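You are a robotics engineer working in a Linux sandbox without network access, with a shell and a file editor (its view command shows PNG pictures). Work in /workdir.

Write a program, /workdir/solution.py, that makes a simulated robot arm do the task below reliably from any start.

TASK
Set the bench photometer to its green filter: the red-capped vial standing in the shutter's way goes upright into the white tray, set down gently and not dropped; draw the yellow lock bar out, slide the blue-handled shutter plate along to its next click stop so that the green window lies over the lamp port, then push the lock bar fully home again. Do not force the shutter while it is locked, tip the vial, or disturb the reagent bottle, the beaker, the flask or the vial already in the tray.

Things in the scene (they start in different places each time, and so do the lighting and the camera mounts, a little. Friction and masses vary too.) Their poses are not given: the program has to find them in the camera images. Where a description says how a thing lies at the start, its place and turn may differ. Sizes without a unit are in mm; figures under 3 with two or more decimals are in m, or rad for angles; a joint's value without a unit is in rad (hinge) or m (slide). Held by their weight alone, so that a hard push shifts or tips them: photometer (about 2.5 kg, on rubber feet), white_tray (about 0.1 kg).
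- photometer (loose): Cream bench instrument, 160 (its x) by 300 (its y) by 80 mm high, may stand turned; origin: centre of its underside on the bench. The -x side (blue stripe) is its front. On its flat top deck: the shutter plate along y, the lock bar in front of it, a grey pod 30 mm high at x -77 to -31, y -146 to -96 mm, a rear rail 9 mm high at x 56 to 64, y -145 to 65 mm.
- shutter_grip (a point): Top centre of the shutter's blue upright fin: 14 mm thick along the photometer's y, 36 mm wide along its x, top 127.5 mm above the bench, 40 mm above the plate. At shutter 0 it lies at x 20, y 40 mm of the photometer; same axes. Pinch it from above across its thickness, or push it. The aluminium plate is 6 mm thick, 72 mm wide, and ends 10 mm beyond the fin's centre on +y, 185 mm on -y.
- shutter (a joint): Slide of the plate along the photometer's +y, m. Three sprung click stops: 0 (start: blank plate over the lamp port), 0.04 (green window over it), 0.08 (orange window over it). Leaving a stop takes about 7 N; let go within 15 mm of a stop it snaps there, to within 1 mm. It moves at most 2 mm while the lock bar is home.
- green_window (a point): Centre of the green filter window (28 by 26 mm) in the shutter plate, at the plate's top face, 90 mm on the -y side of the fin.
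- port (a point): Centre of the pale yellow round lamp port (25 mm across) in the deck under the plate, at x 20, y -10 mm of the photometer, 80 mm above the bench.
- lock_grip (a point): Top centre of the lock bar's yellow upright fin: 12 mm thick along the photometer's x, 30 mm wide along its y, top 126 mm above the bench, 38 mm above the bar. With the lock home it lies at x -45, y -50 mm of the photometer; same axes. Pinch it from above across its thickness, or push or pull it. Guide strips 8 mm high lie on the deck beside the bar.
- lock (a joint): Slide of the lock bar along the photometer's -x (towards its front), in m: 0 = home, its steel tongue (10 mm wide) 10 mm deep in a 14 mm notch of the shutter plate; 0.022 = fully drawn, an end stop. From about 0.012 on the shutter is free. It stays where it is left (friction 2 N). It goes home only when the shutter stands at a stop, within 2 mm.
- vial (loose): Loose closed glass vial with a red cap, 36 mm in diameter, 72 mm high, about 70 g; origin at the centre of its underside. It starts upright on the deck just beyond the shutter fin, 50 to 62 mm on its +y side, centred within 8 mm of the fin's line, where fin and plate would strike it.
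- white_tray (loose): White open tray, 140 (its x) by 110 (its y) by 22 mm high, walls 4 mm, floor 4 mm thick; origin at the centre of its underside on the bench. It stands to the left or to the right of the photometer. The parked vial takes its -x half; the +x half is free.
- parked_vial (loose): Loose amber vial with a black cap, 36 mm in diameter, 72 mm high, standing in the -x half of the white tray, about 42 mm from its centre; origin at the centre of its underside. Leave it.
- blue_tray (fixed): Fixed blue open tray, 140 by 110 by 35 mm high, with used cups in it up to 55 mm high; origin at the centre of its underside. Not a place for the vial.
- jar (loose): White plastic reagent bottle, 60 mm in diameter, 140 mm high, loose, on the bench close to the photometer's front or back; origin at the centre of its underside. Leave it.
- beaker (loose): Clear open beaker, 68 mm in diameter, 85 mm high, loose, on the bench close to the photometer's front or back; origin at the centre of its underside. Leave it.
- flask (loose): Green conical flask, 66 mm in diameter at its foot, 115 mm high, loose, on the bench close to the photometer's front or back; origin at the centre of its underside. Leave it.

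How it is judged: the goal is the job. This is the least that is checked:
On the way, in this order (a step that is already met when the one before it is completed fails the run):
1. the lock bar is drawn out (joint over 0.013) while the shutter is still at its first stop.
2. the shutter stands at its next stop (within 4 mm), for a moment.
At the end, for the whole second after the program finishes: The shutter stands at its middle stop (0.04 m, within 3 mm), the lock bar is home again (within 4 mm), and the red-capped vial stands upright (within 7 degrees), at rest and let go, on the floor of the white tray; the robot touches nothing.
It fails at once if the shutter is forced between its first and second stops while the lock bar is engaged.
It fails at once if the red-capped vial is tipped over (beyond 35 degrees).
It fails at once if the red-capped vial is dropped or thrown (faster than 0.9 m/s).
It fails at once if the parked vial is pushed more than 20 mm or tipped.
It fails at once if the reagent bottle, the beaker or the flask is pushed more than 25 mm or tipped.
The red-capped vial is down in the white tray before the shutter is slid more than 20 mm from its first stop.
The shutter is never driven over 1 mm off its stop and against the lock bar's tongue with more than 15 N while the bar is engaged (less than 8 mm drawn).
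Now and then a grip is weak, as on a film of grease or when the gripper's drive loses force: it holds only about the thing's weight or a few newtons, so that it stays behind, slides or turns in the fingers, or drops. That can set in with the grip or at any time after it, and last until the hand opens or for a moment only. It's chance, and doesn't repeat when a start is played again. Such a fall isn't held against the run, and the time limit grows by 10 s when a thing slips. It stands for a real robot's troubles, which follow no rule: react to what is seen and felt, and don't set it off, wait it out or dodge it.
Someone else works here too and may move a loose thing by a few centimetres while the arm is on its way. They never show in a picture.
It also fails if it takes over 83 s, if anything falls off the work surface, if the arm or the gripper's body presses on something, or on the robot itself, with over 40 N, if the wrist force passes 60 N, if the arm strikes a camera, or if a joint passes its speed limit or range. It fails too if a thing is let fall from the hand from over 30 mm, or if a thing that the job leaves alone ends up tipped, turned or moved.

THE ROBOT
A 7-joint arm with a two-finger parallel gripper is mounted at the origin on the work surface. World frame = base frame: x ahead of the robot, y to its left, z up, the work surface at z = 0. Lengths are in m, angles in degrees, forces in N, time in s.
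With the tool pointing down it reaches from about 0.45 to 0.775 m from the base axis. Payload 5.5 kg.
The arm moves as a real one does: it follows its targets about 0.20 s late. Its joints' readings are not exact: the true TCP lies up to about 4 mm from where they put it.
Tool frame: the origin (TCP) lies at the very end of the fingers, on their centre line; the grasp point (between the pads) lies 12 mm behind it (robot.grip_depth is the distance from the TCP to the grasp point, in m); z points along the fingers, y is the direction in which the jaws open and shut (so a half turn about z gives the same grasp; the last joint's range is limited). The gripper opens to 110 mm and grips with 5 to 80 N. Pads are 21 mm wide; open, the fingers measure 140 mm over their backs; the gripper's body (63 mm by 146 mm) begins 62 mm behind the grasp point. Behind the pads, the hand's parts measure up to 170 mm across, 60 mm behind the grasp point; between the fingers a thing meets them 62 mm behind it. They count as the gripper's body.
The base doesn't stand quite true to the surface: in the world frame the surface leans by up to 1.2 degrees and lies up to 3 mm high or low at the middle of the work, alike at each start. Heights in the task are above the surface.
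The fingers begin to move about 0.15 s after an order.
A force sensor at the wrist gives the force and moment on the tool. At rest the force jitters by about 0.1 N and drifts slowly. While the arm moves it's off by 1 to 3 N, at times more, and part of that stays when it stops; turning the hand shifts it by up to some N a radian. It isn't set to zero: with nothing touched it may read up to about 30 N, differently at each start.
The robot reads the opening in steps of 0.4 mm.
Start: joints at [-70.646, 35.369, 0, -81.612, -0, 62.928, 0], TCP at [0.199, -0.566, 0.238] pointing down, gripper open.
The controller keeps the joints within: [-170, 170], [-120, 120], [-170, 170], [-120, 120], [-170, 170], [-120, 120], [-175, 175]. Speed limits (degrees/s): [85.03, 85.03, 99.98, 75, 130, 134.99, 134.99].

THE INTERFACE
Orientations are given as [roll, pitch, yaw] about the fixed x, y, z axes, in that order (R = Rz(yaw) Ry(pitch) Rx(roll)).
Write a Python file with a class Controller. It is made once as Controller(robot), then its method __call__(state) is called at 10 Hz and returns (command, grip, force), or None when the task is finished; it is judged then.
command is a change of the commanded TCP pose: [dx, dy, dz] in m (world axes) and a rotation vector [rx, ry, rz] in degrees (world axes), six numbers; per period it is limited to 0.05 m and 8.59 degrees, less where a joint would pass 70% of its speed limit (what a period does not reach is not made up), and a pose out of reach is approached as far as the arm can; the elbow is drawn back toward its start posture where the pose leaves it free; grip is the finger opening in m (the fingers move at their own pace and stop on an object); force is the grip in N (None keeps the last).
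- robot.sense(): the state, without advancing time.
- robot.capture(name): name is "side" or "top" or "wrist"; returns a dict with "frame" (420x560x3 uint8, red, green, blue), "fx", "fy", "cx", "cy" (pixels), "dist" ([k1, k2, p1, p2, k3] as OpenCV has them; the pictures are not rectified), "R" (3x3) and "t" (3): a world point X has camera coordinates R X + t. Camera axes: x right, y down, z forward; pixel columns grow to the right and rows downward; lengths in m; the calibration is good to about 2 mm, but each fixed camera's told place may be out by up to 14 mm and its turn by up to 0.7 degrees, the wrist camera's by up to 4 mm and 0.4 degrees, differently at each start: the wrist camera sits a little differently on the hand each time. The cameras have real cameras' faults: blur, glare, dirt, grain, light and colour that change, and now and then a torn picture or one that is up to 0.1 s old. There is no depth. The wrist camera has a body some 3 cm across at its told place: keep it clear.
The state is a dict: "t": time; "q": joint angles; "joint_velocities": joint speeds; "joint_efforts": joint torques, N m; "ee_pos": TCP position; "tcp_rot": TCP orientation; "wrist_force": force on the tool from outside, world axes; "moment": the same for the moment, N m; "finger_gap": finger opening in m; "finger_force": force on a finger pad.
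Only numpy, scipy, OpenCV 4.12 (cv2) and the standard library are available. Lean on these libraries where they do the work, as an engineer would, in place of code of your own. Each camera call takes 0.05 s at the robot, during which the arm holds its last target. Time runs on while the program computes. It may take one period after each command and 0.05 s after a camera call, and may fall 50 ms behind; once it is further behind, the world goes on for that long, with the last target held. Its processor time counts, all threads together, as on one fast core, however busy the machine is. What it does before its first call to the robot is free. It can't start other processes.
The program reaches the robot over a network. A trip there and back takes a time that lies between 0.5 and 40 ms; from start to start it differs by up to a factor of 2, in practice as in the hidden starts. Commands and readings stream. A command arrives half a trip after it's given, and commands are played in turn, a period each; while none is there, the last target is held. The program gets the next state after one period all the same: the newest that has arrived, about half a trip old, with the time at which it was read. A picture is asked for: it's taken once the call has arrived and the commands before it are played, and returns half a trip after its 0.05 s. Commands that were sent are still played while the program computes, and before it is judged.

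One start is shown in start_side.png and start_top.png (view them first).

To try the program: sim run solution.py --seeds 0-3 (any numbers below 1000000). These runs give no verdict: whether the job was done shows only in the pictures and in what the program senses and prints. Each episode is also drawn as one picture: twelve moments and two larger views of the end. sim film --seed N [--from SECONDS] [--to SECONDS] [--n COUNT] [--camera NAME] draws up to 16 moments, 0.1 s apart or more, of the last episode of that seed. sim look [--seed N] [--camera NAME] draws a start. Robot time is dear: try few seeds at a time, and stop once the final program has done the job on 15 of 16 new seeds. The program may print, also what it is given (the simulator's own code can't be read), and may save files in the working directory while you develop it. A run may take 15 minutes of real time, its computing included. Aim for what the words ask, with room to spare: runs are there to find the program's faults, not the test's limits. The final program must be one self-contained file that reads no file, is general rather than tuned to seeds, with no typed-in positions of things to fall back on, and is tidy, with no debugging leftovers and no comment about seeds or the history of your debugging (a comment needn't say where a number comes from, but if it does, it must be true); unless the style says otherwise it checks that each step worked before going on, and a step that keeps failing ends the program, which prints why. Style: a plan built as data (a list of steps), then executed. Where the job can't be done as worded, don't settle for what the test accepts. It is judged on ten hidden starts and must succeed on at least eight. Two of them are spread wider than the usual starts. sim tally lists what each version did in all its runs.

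View /workdir/start_side.png

View /workdir/start_top.png

```bash
cd /workdir; ls -la; sim --help; sim run --help; sim look --help; sim film --help; nproc; python3 -c "import cv2,scipy,numpy;print(cv2.__version__,scipy.__version__,numpy.__version__)"; python3 -c "import matplotlib"
```

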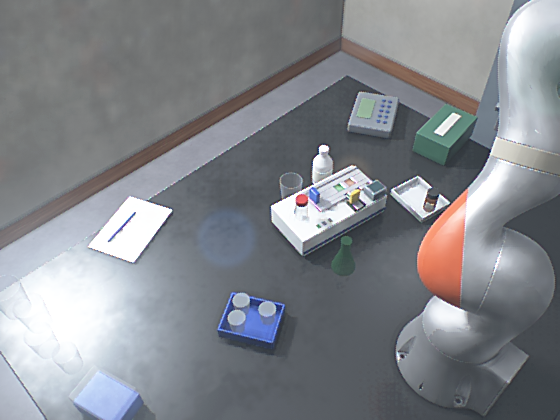

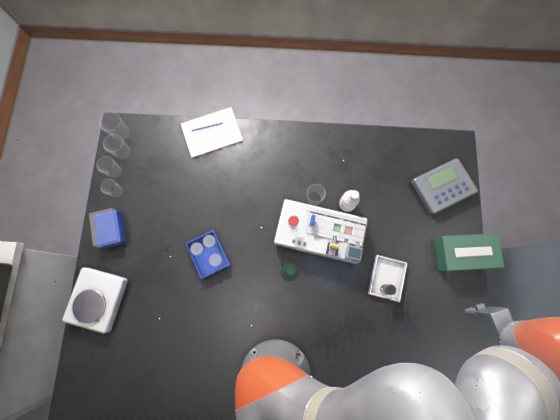

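```text
total 492
drwxr-xr-x  3 agent agent   4096 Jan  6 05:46 .
drwxr-xr-x 23 root  root    4096 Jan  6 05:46 ..
drwxr-xr-x  2 agent agent   4096 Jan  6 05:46 pics
-rw-r--r--  1 agent agent 267694 Jan  1  1970 start_side.png
-rw-r--r--  1 agent agent 217643 Jan  1  1970 start_top.png
usage: sim [-h] {run,look,film,tally} ...

positional arguments:
  {run,look,film,tally}

options:
  -h, --help            show this help message and exit
usage: sim run [-h] [--seeds SEEDS] [--film] program

positional arguments:
  program

options:
  -h, --help     show this help message and exit
  --seeds SEEDS
  --film
usage: sim look [-h] [--seed SEED] [--camera CAMERA]

options:
  -h, --help       show this help message and exit
  --seed SEED
  --camera CAMERA
usage: sim film [-h] [--seed SEED] [--from START] [--to STOP] [--n N]
                [--camera CAMERA]

options:
  -h, --help       show this help message and exit
  --seed SEED
  --from START
  --to STOP
  --n N
  --camera CAMERA
4
4.12.0 1.16.1 2.3.5
Traceback (most recent call last):
  File "<string>", line 1, in <module>
    import matplotlib
ModuleNotFoundError: No module named 'matplotlib'
```

```bash
cd /workdir; for s in 0 1 2 3 4 5 6 7; do sim look --seed $s --camera top; done; sim look --seed 0 --camera wrist; sim look --seed 0; ls pics; sim tally
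```

```text
picture: /workdir/pics/look_1.png
picture: /workdir/pics/look_2.png
picture: /workdir/pics/look_3.png
picture: /workdir/pics/look_4.png
picture: /workdir/pics/look_5.png
picture: /workdir/pics/look_6.png
picture: /workdir/pics/look_7.png
picture: /workdir/pics/look_8.png
picture: /workdir/pics/look_9.png
picture: /workdir/pics/look_10.png
look_1.png
look_10.png
look_2.png
look_3.png
look_4.png
look_5.png
look_6.png
look_7.png
look_8.png
look_9.png
no runs yet
```

```bash
cd /workdir; python3 -c "
import cv2,numpy as np
im=[cv2.imread(f'pics/look_{i}.png') for i in range(1,11)]
print([i.shape for i in im])
cv2.imwrite('m.png',np.vstack([np.hstack(im[k:k+3]) for k in (0,3,6)]))
"
```

View /workdir/m.png

```text
[(420, 560, 3), (420, 560, 3), (420, 560, 3), (420, 560, 3), (420, 560, 3), (420, 560, 3), (420, 560, 3), (420, 560, 3), (420, 560, 3), (420, 560, 3)]
```

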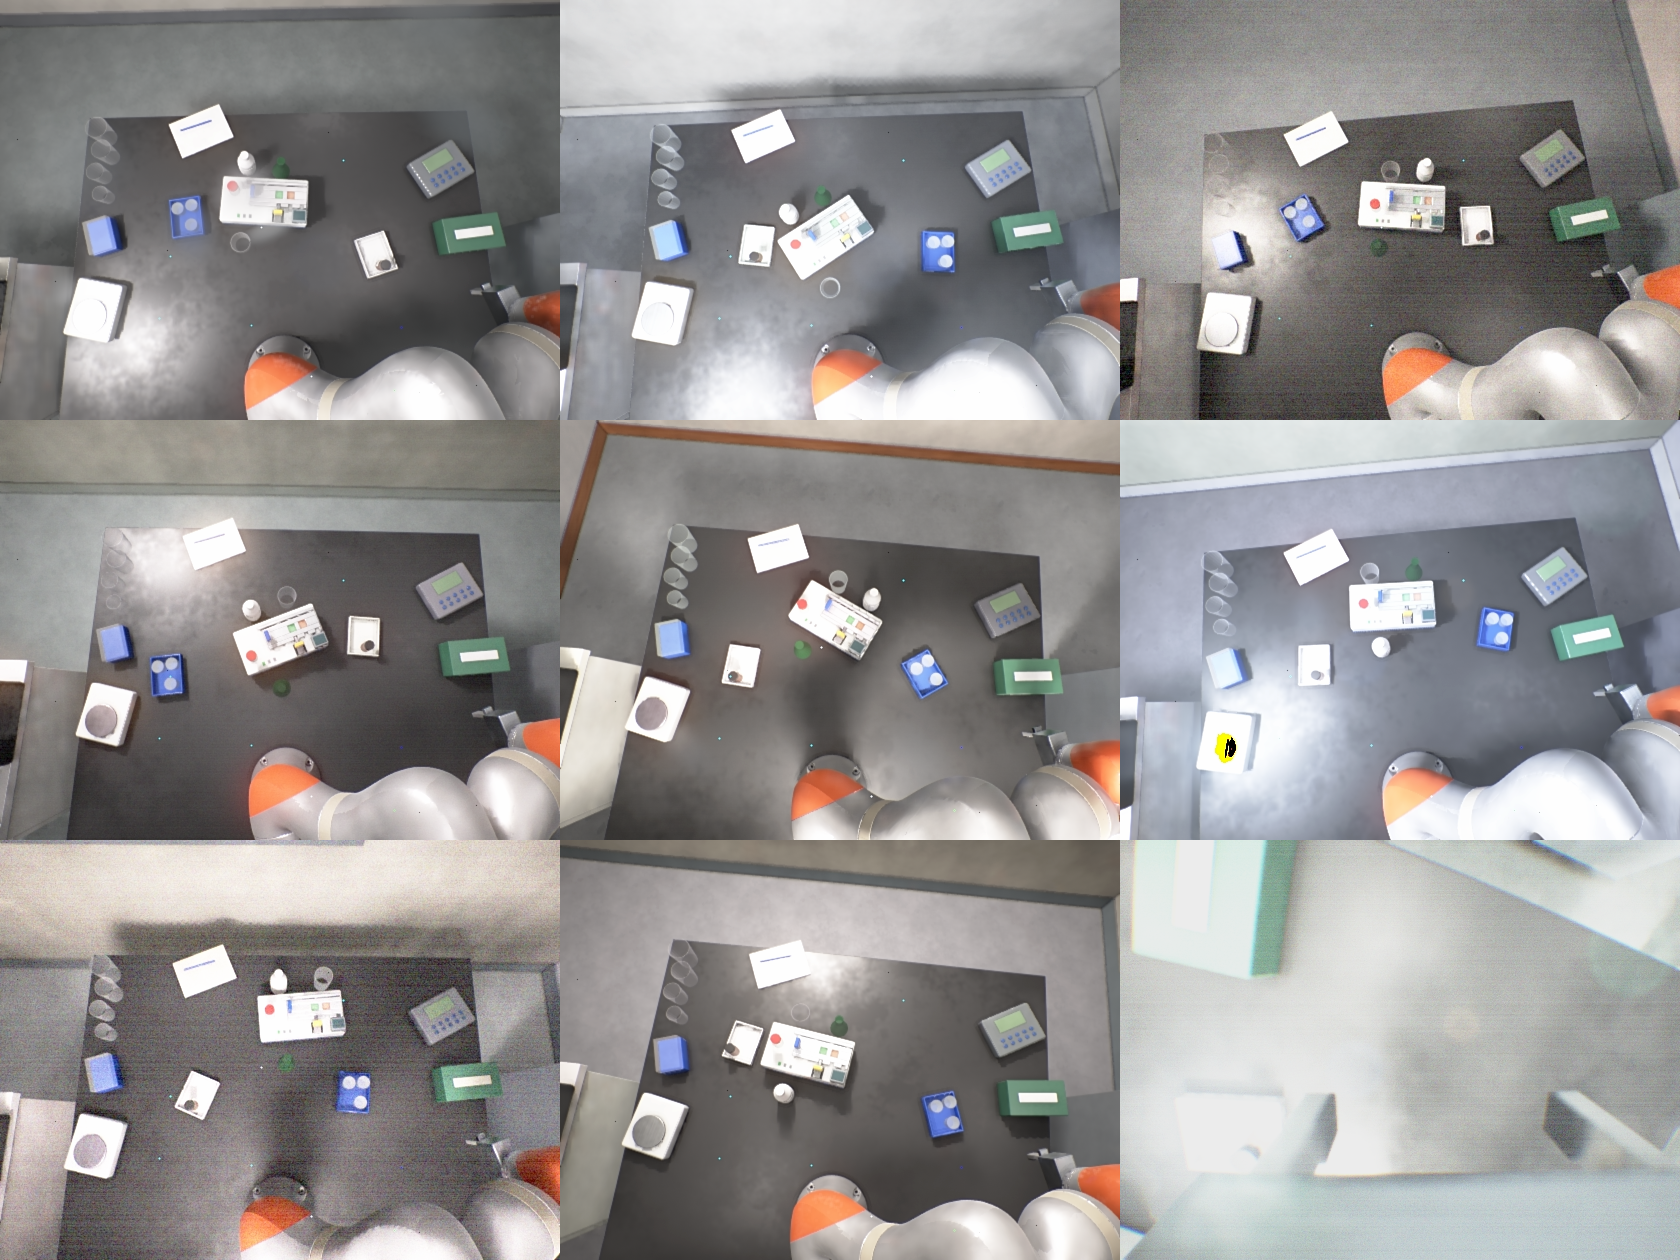

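```bash
cd /workdir; mkdir -p data; cat > probe.py <<'E'
import numpy as np, pickle, time
from scipy.spatial.transform import Rotation as Ro
np.set_printoptions(precision=4,suppress=True)
class Controller:
    def __init__(s,robot):
        s.r=robot; s.g=s.run(); s.log=[]
        print([a for a in dir(robot) if not a.startswith('_')])
    def __call__(s,st):
        s.st=st
        return next(s.g,None)
    def cap(s,n):
        c=s.r.capture(n); s.log.append((n,c,s.r.sense())); return c
    def go(s,p,R,T):
        p0,R0=s.p.copy(),s.R; rv=(R*R0.inv()).as_rotvec(); n=int(T*10)
        for i in range(1,n+9):
            u=min(i/n,1); u=u*u*(3-2*u)
            pn=p0+(np.array(p)-p0)*u; Rn=Ro.from_rotvec(rv*u)*R0
            c=np.r_[pn-s.p,(Rn*s.R.inv()).as_rotvec(degrees=True)]
            s.p,s.R=pn,Rn
            yield c,0.11,20
            st=s.st
            print(round(st['t'],2),s.p,np.array(st['ee_pos']),np.array(st['wrist_force']).round(1),np.array(st['q']).round(0))
    def run(s):
        st=s.st; print(st)
        s.p=np.array(st['ee_pos']); s.R=Ro.from_euler('xyz',st['tcp_rot'],degrees=True)
        for n in('top','side','wrist'):
            c=s.cap(n); print(n,{k:v for k,v in c.items() if k!='frame'}, -np.array(c['R']).T@c['t'])
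        print(s.R.inv().apply(-np.array(c['R']).T@c['t']-s.p), s.R.inv().as_matrix()@np.array(c['R']).T)
        R0=s.R
        Rd=Ro.from_euler('z',70.6,degrees=True)*R0
        yield from s.go([.56,0,.30],Rd,3); s.cap('wrist'); s.cap('top'); s.cap('side')
        yield from s.go([.56,0.05,.21],Rd,1); s.cap('wrist')
        yield from s.go([.56,0.,.21],Ro.from_euler('z',90,degrees=True)*Rd,2); s.cap('wrist')
        yield from s.go([.48,-0.3,.21],Rd,2); s.cap('wrist')
        pickle.dump(s.log,open('data/probe.pkl','wb'))
E
sim run probe.py --seeds 0
```

```text
seed 0: ran (13.32 s)
  peaks (forces smoothed over 0.04 s; joint_speed as a share of its limit): {'wrist_N': 0.96, 'joint_speed': 0.48}
  printed:
    ['PlanningError', 'capture', 'grip_depth', 'sense']
    {'t': 0.0, 'q': array([-70.6463,  35.3683,   0.0012, -81.6118,  -0.    ,  62.9263,
             0.0012]), 'joint_velocities': array([-0.1796, -0.0871, -0.15  ,  0.0238,  0.0782,  0.328 ,  0.0352]), 'joint_efforts': array([ -0.8001, -60.4658,  -0.9006,  24.6114,  -0.6633,   0.024 ,
             0.0049]), 'ee_pos': array([ 0.1989, -0.5661,  0.2375]), 'tcp_rot': array([179.9993,   0.0935, 109.3534]), 'wrist_force': array([  6.9003,  13.4805, -22.5938]), 'moment': array([ 0.4666, -0.4538, -0.1314]), 'finger_force': 0.0, 'finger_gap': 0.11037}
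    top {'fx': 342.6325, 'fy': 342.23875, 'cx': 279.8675, 'cy': 208.63375, 'dist': array([-0.0539,  0.0591, -0.0008,  0.0007, -0.0192]), 'R': array([[-0.0308, -0.9995, -0.0036],
           [-0.975 ,  0.0309, -0.2201],
           [ 0.2201, -0.0033, -0.9755]]), 't': array([0.0183, 0.5583, 1.1378])} [0.2945 0.0048 1.2328]
    side {'fx': 516.25, 'fy': 516.25, 'cx': 283.78749999999997, 'cy': 215.88750000000002, 'dist': array([0., 0., 0., 0., 0.]), 'R': array([[-0.6904, -0.7234,  0.0033],
           [-0.5403,  0.5125, -0.6674],
           [ 0.4811, -0.4625, -0.7447]]), 't': array([0.3785, 0.3462, 1.1987])} [-0.1283  0.6508  1.1225]
    wrist {'fx': 292.0166666666667, 'fy': 296.15833333333336, 'cx': 279.5, 'cy': 209.5, 'dist': array([-0.0428, -0.001 ,  0.    ,  0.    ,  0.    ]), 'R': array([[-0.9439, -0.3303,  0.0002],
           [-0.3177,  0.9082,  0.2723],
           [-0.0901,  0.257 , -0.9622]]), 't': array([0.0216, 0.543 , 0.5435])} [ 0.2419 -0.6257  0.3751]
    [-0.0707  0.0209 -0.1375] [[ 0.0012  0.9618  0.2739]
     [-1.      0.0012  0.0001]
     [-0.0002 -0.2739  0.9618]]
    0.35 [ 0.2    -0.5643  0.2377] [ 0.1989 -0.5661  0.2375] [  6.9  13.6 -22.5] [-71.  35.   0. -82.  -0.  63.   0.]
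    0.45 [ 0.2035 -0.5589  0.2383] [ 0.1992 -0.5656  0.2376] [  6.8  13.  -22.5] [-71.  35.   0. -82.  -0.  63.  -0.]
    0.55 [ 0.209  -0.5503  0.2393] [ 0.2005 -0.5634  0.2378] [  6.2  12.9 -23.2] [-70.  35.   0. -82.  -0.  63.  -0.]
    0.65 [ 0.2164 -0.5386  0.2406] [ 0.2036 -0.5587  0.2383] [  6.1  13.3 -22.5] [-70.  35.   0. -83.  -0.  63.  -0.]
    0.75 [ 0.2256 -0.5242  0.2421] [ 0.2085 -0.5511  0.2392] [  5.3  12.3 -22.2] [-70.  34.   1. -84.  -0.  62.  -0.]
    0.85 [ 0.2364 -0.5072  0.244 ] [ 0.2154 -0.5405  0.2404] [  6.1  12.2 -22.6] [-69.  33.   1. -85.  -1.  62.  -0.]
    0.95 [ 0.2487 -0.488   0.2461] [ 0.2241 -0.5271  0.2419] [  5.4  12.3 -23.2] [-68.  32.   1. -87.  -1.  61.  -1.]
    1.05 [ 0.2622 -0.4668  0.2485] [ 0.2345 -0.5112  0.2437] [  5.5  13.  -22.5] [-67.  30.   2. -89.  -1.  61.  -1.]
    1.15 [ 0.2769 -0.4438  0.251 ] [ 0.2464 -0.4929  0.2458] [  5.8  13.1 -22.7] [-65.  29.   3. -91.  -1.  60.  -1.]
    1.25 [ 0.2925 -0.4194  0.2537] [ 0.2596 -0.4726  0.248 ] [  4.8  13.2 -22.6] [-64.  27.   4. -93.  -2.  60.  -1.]
    1.35 [ 0.3089 -0.3936  0.2566] [ 0.274  -0.4503  0.2505] [  4.4  13.9 -23.8] [-62.  26.   4. -95.  -2.  59.  -1.]
    1.45 [ 0.326  -0.3668  0.2595] [ 0.2894 -0.4266  0.2532] [  4.4  12.3 -22.7] [-60.  24.   5. -97.  -3.  59.  -1.]
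    1.55 [ 0.3435 -0.3393  0.2625] [ 0.3057 -0.4014  0.2559] [  4.   13.8 -22.5] [-58.  23.   7. -99.  -3.  59.  -0.]
    1.65 [ 0.3614 -0.3113  0.2656] [ 0.3225 -0.3752  0.2588] [  4.   13.9 -21.7] [ -55.   22.    8. -100.   -3.   59.    0.]
    1.75 [ 0.3794 -0.2831  0.2688] [ 0.3399 -0.3481  0.2618] [  3.4  13.9 -23. ] [ -53.   20.    9. -101.   -4.   59.    1.]
    1.85 [ 0.3975 -0.2548  0.2719] [ 0.3576 -0.3205  0.2648] [  3.8  13.  -23. ] [ -50.   19.   10. -102.   -4.   59.    1.]
    1.95 [ 0.4153 -0.2268  0.275 ] [ 0.3755 -0.2926  0.2679] [  4.1  12.9 -22.9] [ -47.   19.   11. -103.   -4.   59.    2.]
    2.05 [ 0.4329 -0.1993  0.278 ] [ 0.3934 -0.2646  0.2709] [  3.5  13.  -22.4] [ -44.   18.   13. -103.   -5.   59.    3.]
    2.15 [ 0.4499 -0.1725  0.281 ] [ 0.4111 -0.2368  0.274 ] [  1.5  13.3 -23. ] [ -41.   18.   14. -103.   -5.   60.    4.]
    2.25 [ 0.4664 -0.1468  0.2838] [ 0.4286 -0.2093  0.277 ] [  2.2  12.5 -21.9] [ -38.   18.   15. -102.   -5.   60.    5.]
    2.35 [ 0.482  -0.1223  0.2865] [ 0.4456 -0.1825  0.2799] [  1.6  12.5 -22.9] [ -35.   19.   16. -101.   -6.   61.    5.]
    2.45 [ 0.4967 -0.0993  0.289 ] [ 0.462  -0.1566  0.2828] [  1.   12.9 -22.9] [ -32.   20.   17. -100.   -6.   62.    6.]
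    2.55 [ 0.5102 -0.0781  0.2914] [ 0.4776 -0.1319  0.2855] [  0.9  12.  -22.6] [-29.  20.  18. -98.  -7.  62.   7.]
    2.65 [ 0.5224 -0.0589  0.2935] [ 0.4924 -0.1085  0.2881] [  1.1  11.8 -22.5] [-27.  21.  18. -96.  -7.  63.   7.]
    2.75 [ 0.5332 -0.0419  0.2954] [ 0.506  -0.0868  0.2906] [  1.   12.4 -23.4] [-24.  22.  19. -95.  -8.  64.   7.]
    2.85 [ 0.5425 -0.0275  0.297 ] [ 0.5185 -0.067   0.2928] [  0.7  10.8 -22.1] [-22.  23.  19. -93.  -8.  65.   8.]
    2.95 [ 0.5499 -0.0159  0.2983] [ 0.5295 -0.0494  0.2947] [  0.7  11.4 -22.2] [-20.  25.  19. -91.  -9.  66.   8.]
    3.05 [ 0.5554 -0.0072  0.2992] [ 0.5389 -0.0342  0.2963] [  0.2  10.4 -22. ] [-18.  25.  19. -89.  -9.  66.   7.]
    3.15 [ 0.5588 -0.0018  0.2998] [ 0.5467 -0.0217  0.2977] [  0.4  11.2 -22.9] [-16.  26.  19. -88.  -9.  67.   7.]
    3.25 [0.56 0.   0.3 ] [ 0.5526 -0.0121  0.2987] [  0.2  10.9 -22.3] [-15.  27.  19. -87.  -9.  68.   7.]
    3.35 [0.56 0.   0.3 ] [ 0.5565 -0.0058  0.2994] [ -0.1  10.4 -22.4] [-13.  27.  18. -86.  -9.  68.   7.]
    3.45 [0.56 0.   0.3 ] [ 0.5585 -0.0024  0.2997] [ -0.3  10.6 -22.3] [-13.  27.  18. -86.  -9.  68.   7.]
    3.55 [0.56 0.   0.3 ] [ 0.5594 -0.0009  0.2999] [ -0.3  10.2 -22.7] [-12.  28.  17. -86.  -8.  68.   6.]
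    3.65 [0.56 0.   0.3 ] [ 0.5597 -0.0003  0.2999] [ -0.5  10.2 -22.8] [-12.  28.  16. -86.  -8.  68.   6.]
    3.75 [0.56 0.   0.3 ] [ 0.5599 -0.0001  0.3   ] [ -0.4  10.2 -22.9] [-11.  27.  16. -85.  -8.  68.   6.]
    3.85 [0.56 0.   0.3 ] [ 0.56 -0.    0.3 ] [ -0.5  10.1 -22.7] [-11.  27.  15. -85.  -8.  68.   6.]
    3.95 [0.56 0.   0.3 ] [ 0.56 -0.    0.3 ] [ -0.5  10.1 -22.8] [-10.  27.  15. -85.  -7.  68.   5.]
    4.05 [0.56 0.   0.3 ] [0.56 0.   0.3 ] [ -0.5  10.1 -22.8] [-10.  27.  14. -85.  -7.  68.   5.]
    4.42 [0.56   0.0014 0.2975] [0.56 0.   0.3 ] [ -0.5  10.1 -22.5] [ -9.  27.  13. -85.  -6.  68.   5.]
    4.53 [0.56   0.0052 0.2906] [0.56   0.0004 0.2993] [ -0.4  10.1 -22.1] [ -9.  27.  13. -86.  -6.  68.   5.]
    4.62 [0.56   0.0108 0.2806] [0.5601 0.0019 0.2965] [ -0.3   9.4 -21.8] [ -9.  27.  13. -86.  -6.  67.   5.]
    4.72 [0.56   0.0176 0.2683] [0.5601 0.0052 0.2906] [ -0.3   9.8 -21.9] [ -8.  28.  12. -86.  -6.  67.   5.]
    4.83 [0.56  0.025 0.255] [0.5602 0.0101 0.2819] [ -0.3   9.9 -22.4] [ -7.  28.  12. -87.  -6.  66.   6.]
    4.92 [0.56   0.0324 0.2417] [0.5603 0.0161 0.2709] [ -0.2  10.1 -21.9] [ -6.  29.  11. -87.  -6.  64.   6.]
    5.03 [0.56   0.0392 0.2294] [0.5603 0.023  0.2586] [ -0.1  10.  -22.6] [ -6.  30.  11. -88.  -6.  63.   7.]
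    5.12 [0.56   0.0448 0.2194] [0.5603 0.03   0.2459] [ -1.4  10.1 -23.2] [ -5.  30.  11. -89.  -6.  61.   8.]
    5.22 [0.56   0.0486 0.2125] [0.5602 0.0367 0.234 ] [  0.3   9.8 -23. ] [ -4.  31.  10. -89.  -6.  60.   8.]
    5.33 [0.56 0.05 0.21] [0.5601 0.0423 0.224 ] [ -0.5  10.6 -23.8] [ -3.  32.  10. -90.  -6.  58.   9.]
    5.42 [0.56 0.05 0.21] [0.56   0.0462 0.2168] [ -0.6  10.6 -23.5] [ -2.  33.  10. -90.  -6.  58.   9.]
    5.53 [0.56 0.05 0.21] [0.56   0.0484 0.2128] [ -0.4  10.2 -22.8] [ -2.  33.   9. -90.  -6.  57.   9.]
    5.62 [0.56 0.05 0.21] [0.56   0.0494 0.2111] [ -0.6  10.5 -22.7] [ -1.  33.   9. -90.  -6.  57.   9.]
    5.72 [0.56 0.05 0.21] [0.56   0.0498 0.2104] [ -0.2  10.  -22.4] [ -1.  33.   9. -90.  -6.  57.   9.]
    5.83 [0.56 0.05 0.21] [0.56   0.0499 0.2102] [ -0.4  10.1 -22.6] [ -1.  33.   8. -91.  -5.  57.   9.]
    5.92 [0.56 0.05 0.21] [0.56   0.05   0.2101] [ -0.2  10.2 -22.5] [ -1.  33.   8. -91.  -5.  57.   9.]
    6.03 [0.56 0.05 0.21] [0.56 0.05 0.21] [ -0.3  10.3 -22.5] [ -0.  33.   8. -91.  -5.  57.   9.]
    6.12 [0.56 0.05 0.21] [0.56 0.05 0.21] [ -0.3  10.2 -22.5] [ -0.  33.   7. -91.  -5.  57.   9.]
    6.33 [0.56   0.0496 0.21  ] [0.56 0.05 0.21] [ -0.3  10.  -22.5] [  0.  33.   7. -91.  -4.  57.   8.]
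    6.42 [0.56   0.0486 0.21  ] [0.56   0.0499 0.21  ] [ -0.6  10.2 -22.8] [  0.  33.   7. -91.  -4.  57.   8.]
    6.53 [0.56  0.047 0.21 ] [0.56   0.0495 0.21  ] [ -0.7  10.  -22.6] [  0.  33.   7. -91.  -4.  57.   7.]
    6.62 [0.56   0.0448 0.21  ] [0.56   0.0486 0.21  ] [ -0.8  10.1 -22.4] [  0.  33.   7. -91.  -4.  57.   6.]
    6.72 [0.56   0.0422 0.21  ] [0.56   0.0472 0.21  ] [ -0.3   9.7 -22.2] [ -0.  33.   7. -91.  -5.  57.   3.]
    6.83 [0.56   0.0392 0.21  ] [0.56   0.0452 0.21  ] [ -0.3   9.3 -22.4] [ -1.  33.   8. -91.  -5.  57.  -0.]
    6.92 [0.56   0.0359 0.21  ] [0.56   0.0428 0.21  ] [ -1.5   9.2 -22.2] [ -2.  33.   8. -91.  -5.  57.  -5.]
    7.03 [0.56   0.0324 0.21  ] [0.56   0.0399 0.21  ] [ -1.1   8.  -22.5] [ -3.  33.   9. -91.  -6.  57. -10.]
    7.12 [0.56   0.0287 0.21  ] [0.56   0.0368 0.21  ] [ -1.6   7.8 -21.9] [ -3.  33.  10. -91.  -7.  57. -15.]
    7.22 [0.56  0.025 0.21 ] [0.56   0.0334 0.21  ] [ -1.3   7.1 -22.6] [ -5.  33.  11. -91.  -7.  57. -21.]
    7.33 [0.56   0.0213 0.21  ] [0.56   0.0298 0.2099] [ -0.7   6.4 -22.6] [ -6.  33.  12. -91.  -8.  57. -27.]
    7.42 [0.56   0.0176 0.21  ] [0.56   0.0262 0.2099] [ -1.7   5.8 -22.5] [ -7.  33.  13. -91.  -8.  57. -34.]
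    7.53 [0.56   0.0141 0.21  ] [0.56   0.0225 0.2099] [ -0.8   4.9 -22.7] [ -8.  33.  14. -91.  -9.  57. -40.]
    7.62 [0.56   0.0108 0.21  ] [0.56   0.0188 0.2099] [ -1.    3.9 -23.3] [ -9.  33.  15. -91. -10.  57. -47.]
    7.72 [0.56   0.0078 0.21  ] [0.56   0.0153 0.2099] [ -0.7   3.5 -23. ] [-10.  33.  16. -91. -10.  57. -53.]
    7.83 [0.56   0.0052 0.21  ] [0.56  0.012 0.21 ] [  0.3   3.  -22.9] [-11.  34.  17. -91. -11.  57. -59.]
    7.92 [0.56  0.003 0.21 ] [0.56  0.009 0.21 ] [  0.4   2.7 -22.1] [-11.  34.  17. -91. -11.  57. -65.]
    8.03 [0.56   0.0014 0.21  ] [0.56   0.0063 0.21  ] [  1.    1.6 -23.1] [-12.  34.  18. -91. -11.  57. -69.]
    8.12 [0.56   0.0004 0.21  ] [0.56  0.004 0.21 ] [  1.    1.3 -22.4] [-12.  34.  18. -91. -12.  57. -74.]
    8.22 [0.56 0.   0.21] [0.56   0.0023 0.21  ] [  1.5   1.1 -22.3] [-13.  34.  18. -91. -12.  57. -77.]
    8.32 [0.56 0.   0.21] [0.56   0.0011 0.21  ] [  1.9   0.2 -22.3] [-13.  34.  18. -91. -12.  57. -79.]
    8.43 [0.56 0.   0.21] [0.56   0.0004 0.21  ] [  2.    0.7 -22.5] [-12.  34.  18. -91. -11.  57. -81.]
    8.53 [0.56 0.   0.21] [0.56   0.0002 0.21  ] [  2.    1.  -22.7] [-12.  34.  17. -91. -11.  57. -81.]
    8.62 [0.56 0.   0.21] [0.56   0.0001 0.21  ] [  2.2   0.7 -22.8] [-12.  34.  16. -91. -11.  57. -82.]
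    8.72 [0.56 0.   0.21] [0.56   0.0001 0.21  ] [  2.3   0.9 -22.7] [-11.  33.  16. -91. -10.  57. -82.]
    8.82 [0.56 0.   0.21] [0.56 0.   0.21] [  2.1   0.9 -22.7] [-11.  33.  15. -91. -10.  57. -83.]
    8.93 [0.56 0.   0.21] [0.56 0.   0.21] [  2.1   0.9 -22.5] [-11.  33.  15. -91. -10.  57. -83.]
    9.03 [0.56 0.   0.21] [0.56 0.   0.21] [  2.2   0.9 -22.6] [-10.  33.  14. -91.  -9.  57. -83.]
    9.22 [ 0.5594 -0.0022  0.21  ] [0.56 0.   0.21] [  2.1   0.8 -22.6] [-10.  33.  13. -91.  -9.  57. -84.]
    9.32 [ 0.5578 -0.0084  0.21  ] [ 0.5598 -0.0006  0.21  ] [  2.3   1.4 -22.7] [ -9.  33.  13. -91.  -8.  57. -84.]
    9.42 [ 0.5551 -0.0182  0.21  ] [ 0.5592 -0.0031  0.21  ] [  2.2   1.5 -22.4] [ -9.  33.  13. -91.  -8.  57. -83.]
    9.52 [ 0.5517 -0.0312  0.21  ] [ 0.5577 -0.0086  0.21  ] [  1.8   1.9 -22.9] [ -9.  33.  12. -91.  -7.  57. -83.]
    9.62 [ 0.5475 -0.0469  0.21  ] [ 0.5554 -0.0172  0.2099] [  2.7   2.  -22.3] [ -9.  32.  11. -92.  -7.  56. -81.]
    9.72 [ 0.5427 -0.0648  0.21  ] [ 0.5524 -0.0291  0.2099] [  0.9   2.  -23.1] [-10.  32.   9. -92.  -6.  56. -80.]
    9.82 [ 0.5375 -0.0845  0.21  ] [ 0.5486 -0.0437  0.2099] [  1.3   2.5 -23.2] [-10.  32.   8. -93.  -5.  56. -78.]
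    9.92 [ 0.5318 -0.1056  0.21  ] [ 0.5442 -0.0606  0.2099] [  0.4   3.3 -23.3] [-11.  31.   6. -93.  -4.  56. -75.]
    10.02 [ 0.526  -0.1276  0.21  ] [ 0.5392 -0.0795  0.2099] [ -0.3   4.1 -23.6] [-12.  31.   5. -94.  -3.  55. -72.]
    10.12 [ 0.52 -0.15  0.21] [ 0.5339 -0.0999  0.2099] [  0.6   3.5 -23.6] [-13.  31.   3. -94.  -2.  55. -69.]
    10.22 [ 0.514  -0.1724  0.21  ] [ 0.5282 -0.1213  0.2099] [ -1.6   4.8 -22.5] [-14.  31.   1. -94.  -1.  55. -66.]
    10.32 [ 0.5082 -0.1944  0.21  ] [ 0.5224 -0.1433  0.2099] [ -1.1   4.1 -22.7] [-15.  31.  -1. -94.   1.  55. -63.]
    10.42 [ 0.5025 -0.2155  0.21  ] [ 0.5166 -0.1654  0.2099] [ -1.3   5.9 -22.1] [-16.  31.  -3. -94.   2.  55. -59.]
    10.52 [ 0.4973 -0.2352  0.21  ] [ 0.5107 -0.1872  0.2099] [ -1.2   5.7 -22.5] [-17.  31.  -4. -94.   3.  55. -56.]
    10.62 [ 0.4925 -0.2531  0.21  ] [ 0.5051 -0.2083  0.2099] [ -0.9   6.  -22.7] [-18.  31.  -6. -93.   4.  56. -53.]
    10.72 [ 0.4883 -0.2688  0.21  ] [ 0.4997 -0.2281  0.2099] [ -1.1   7.  -21.3] [-19.  32.  -7. -93.   5.  56. -50.]
    10.82 [ 0.4849 -0.2818  0.21  ] [ 0.4948 -0.2463  0.2099] [ -1.6   6.8 -22.7] [-21.  32.  -8. -92.   5.  56. -47.]
    10.92 [ 0.4822 -0.2916  0.21  ] [ 0.4904 -0.2624  0.21  ] [ -0.3   7.9 -22.7] [-22.  32.  -9. -92.   6.  56. -44.]
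    11.02 [ 0.4806 -0.2978  0.21  ] [ 0.4867 -0.2759  0.21  ] [ -0.6   8.4 -22.3] [-23.  33. -10. -91.   6.  57. -42.]
    11.12 [ 0.48 -0.3   0.21] [ 0.4838 -0.2865  0.21  ] [ -1.3   8.4 -22.8] [-23.  33. -10. -90.   7.  57. -40.]
    11.22 [ 0.48 -0.3   0.21] [ 0.4818 -0.2935  0.21  ] [ -1.3   9.7 -23.4] [-24.  33. -10. -90.   7.  57. -38.]
    11.32 [ 0.48 -0.3   0.21] [ 0.4808 -0.2973  0.21  ] [ -0.9   9.3 -22.6] [-24.  34. -10. -90.   7.  57. -38.]
    11.42 [ 0.48 -0.3   0.21] [ 0.4803 -0.2989  0.21  ] [ -0.5   9.7 -22.8] [-25.  34. -10. -90.   7.  57. -37.]
    11.52 [ 0.48 -0.3   0.21] [ 0.4801 -0.2996  0.21  ] [ -0.4  10.2 -22.7] [-25.  34. -10. -90.   7.  57. -37.]
    11.62 [ 0.48 -0.3   0.21] [ 0.48   -0.2998  0.21  ] [ -0.5  10.3 -22.7] [-25.  34. -10. -90.   6.  57. -37.]
    11.72 [ 0.48 -0.3   0.21] [ 0.48   -0.2999  0.21  ] [ -0.4  10.3 -22.6] [-26.  34.  -9. -90.   6.  57. -36.]
    11.82 [ 0.48 -0.3   0.21] [ 0.48 -0.3   0.21] [ -0.2  10.2 -22.8] [-26.  33.  -9. -90.   6.  57. -36.]
    11.92 [ 0.48 -0.3   0.21] [ 0.48 -0.3   0.21] [ -0.2  10.3 -22.6] [-26.  33.  -9. -90.   6.  57. -36.]
seed 0 drawn, picture: /workdir/pics/film_1_0.png
1 run
```

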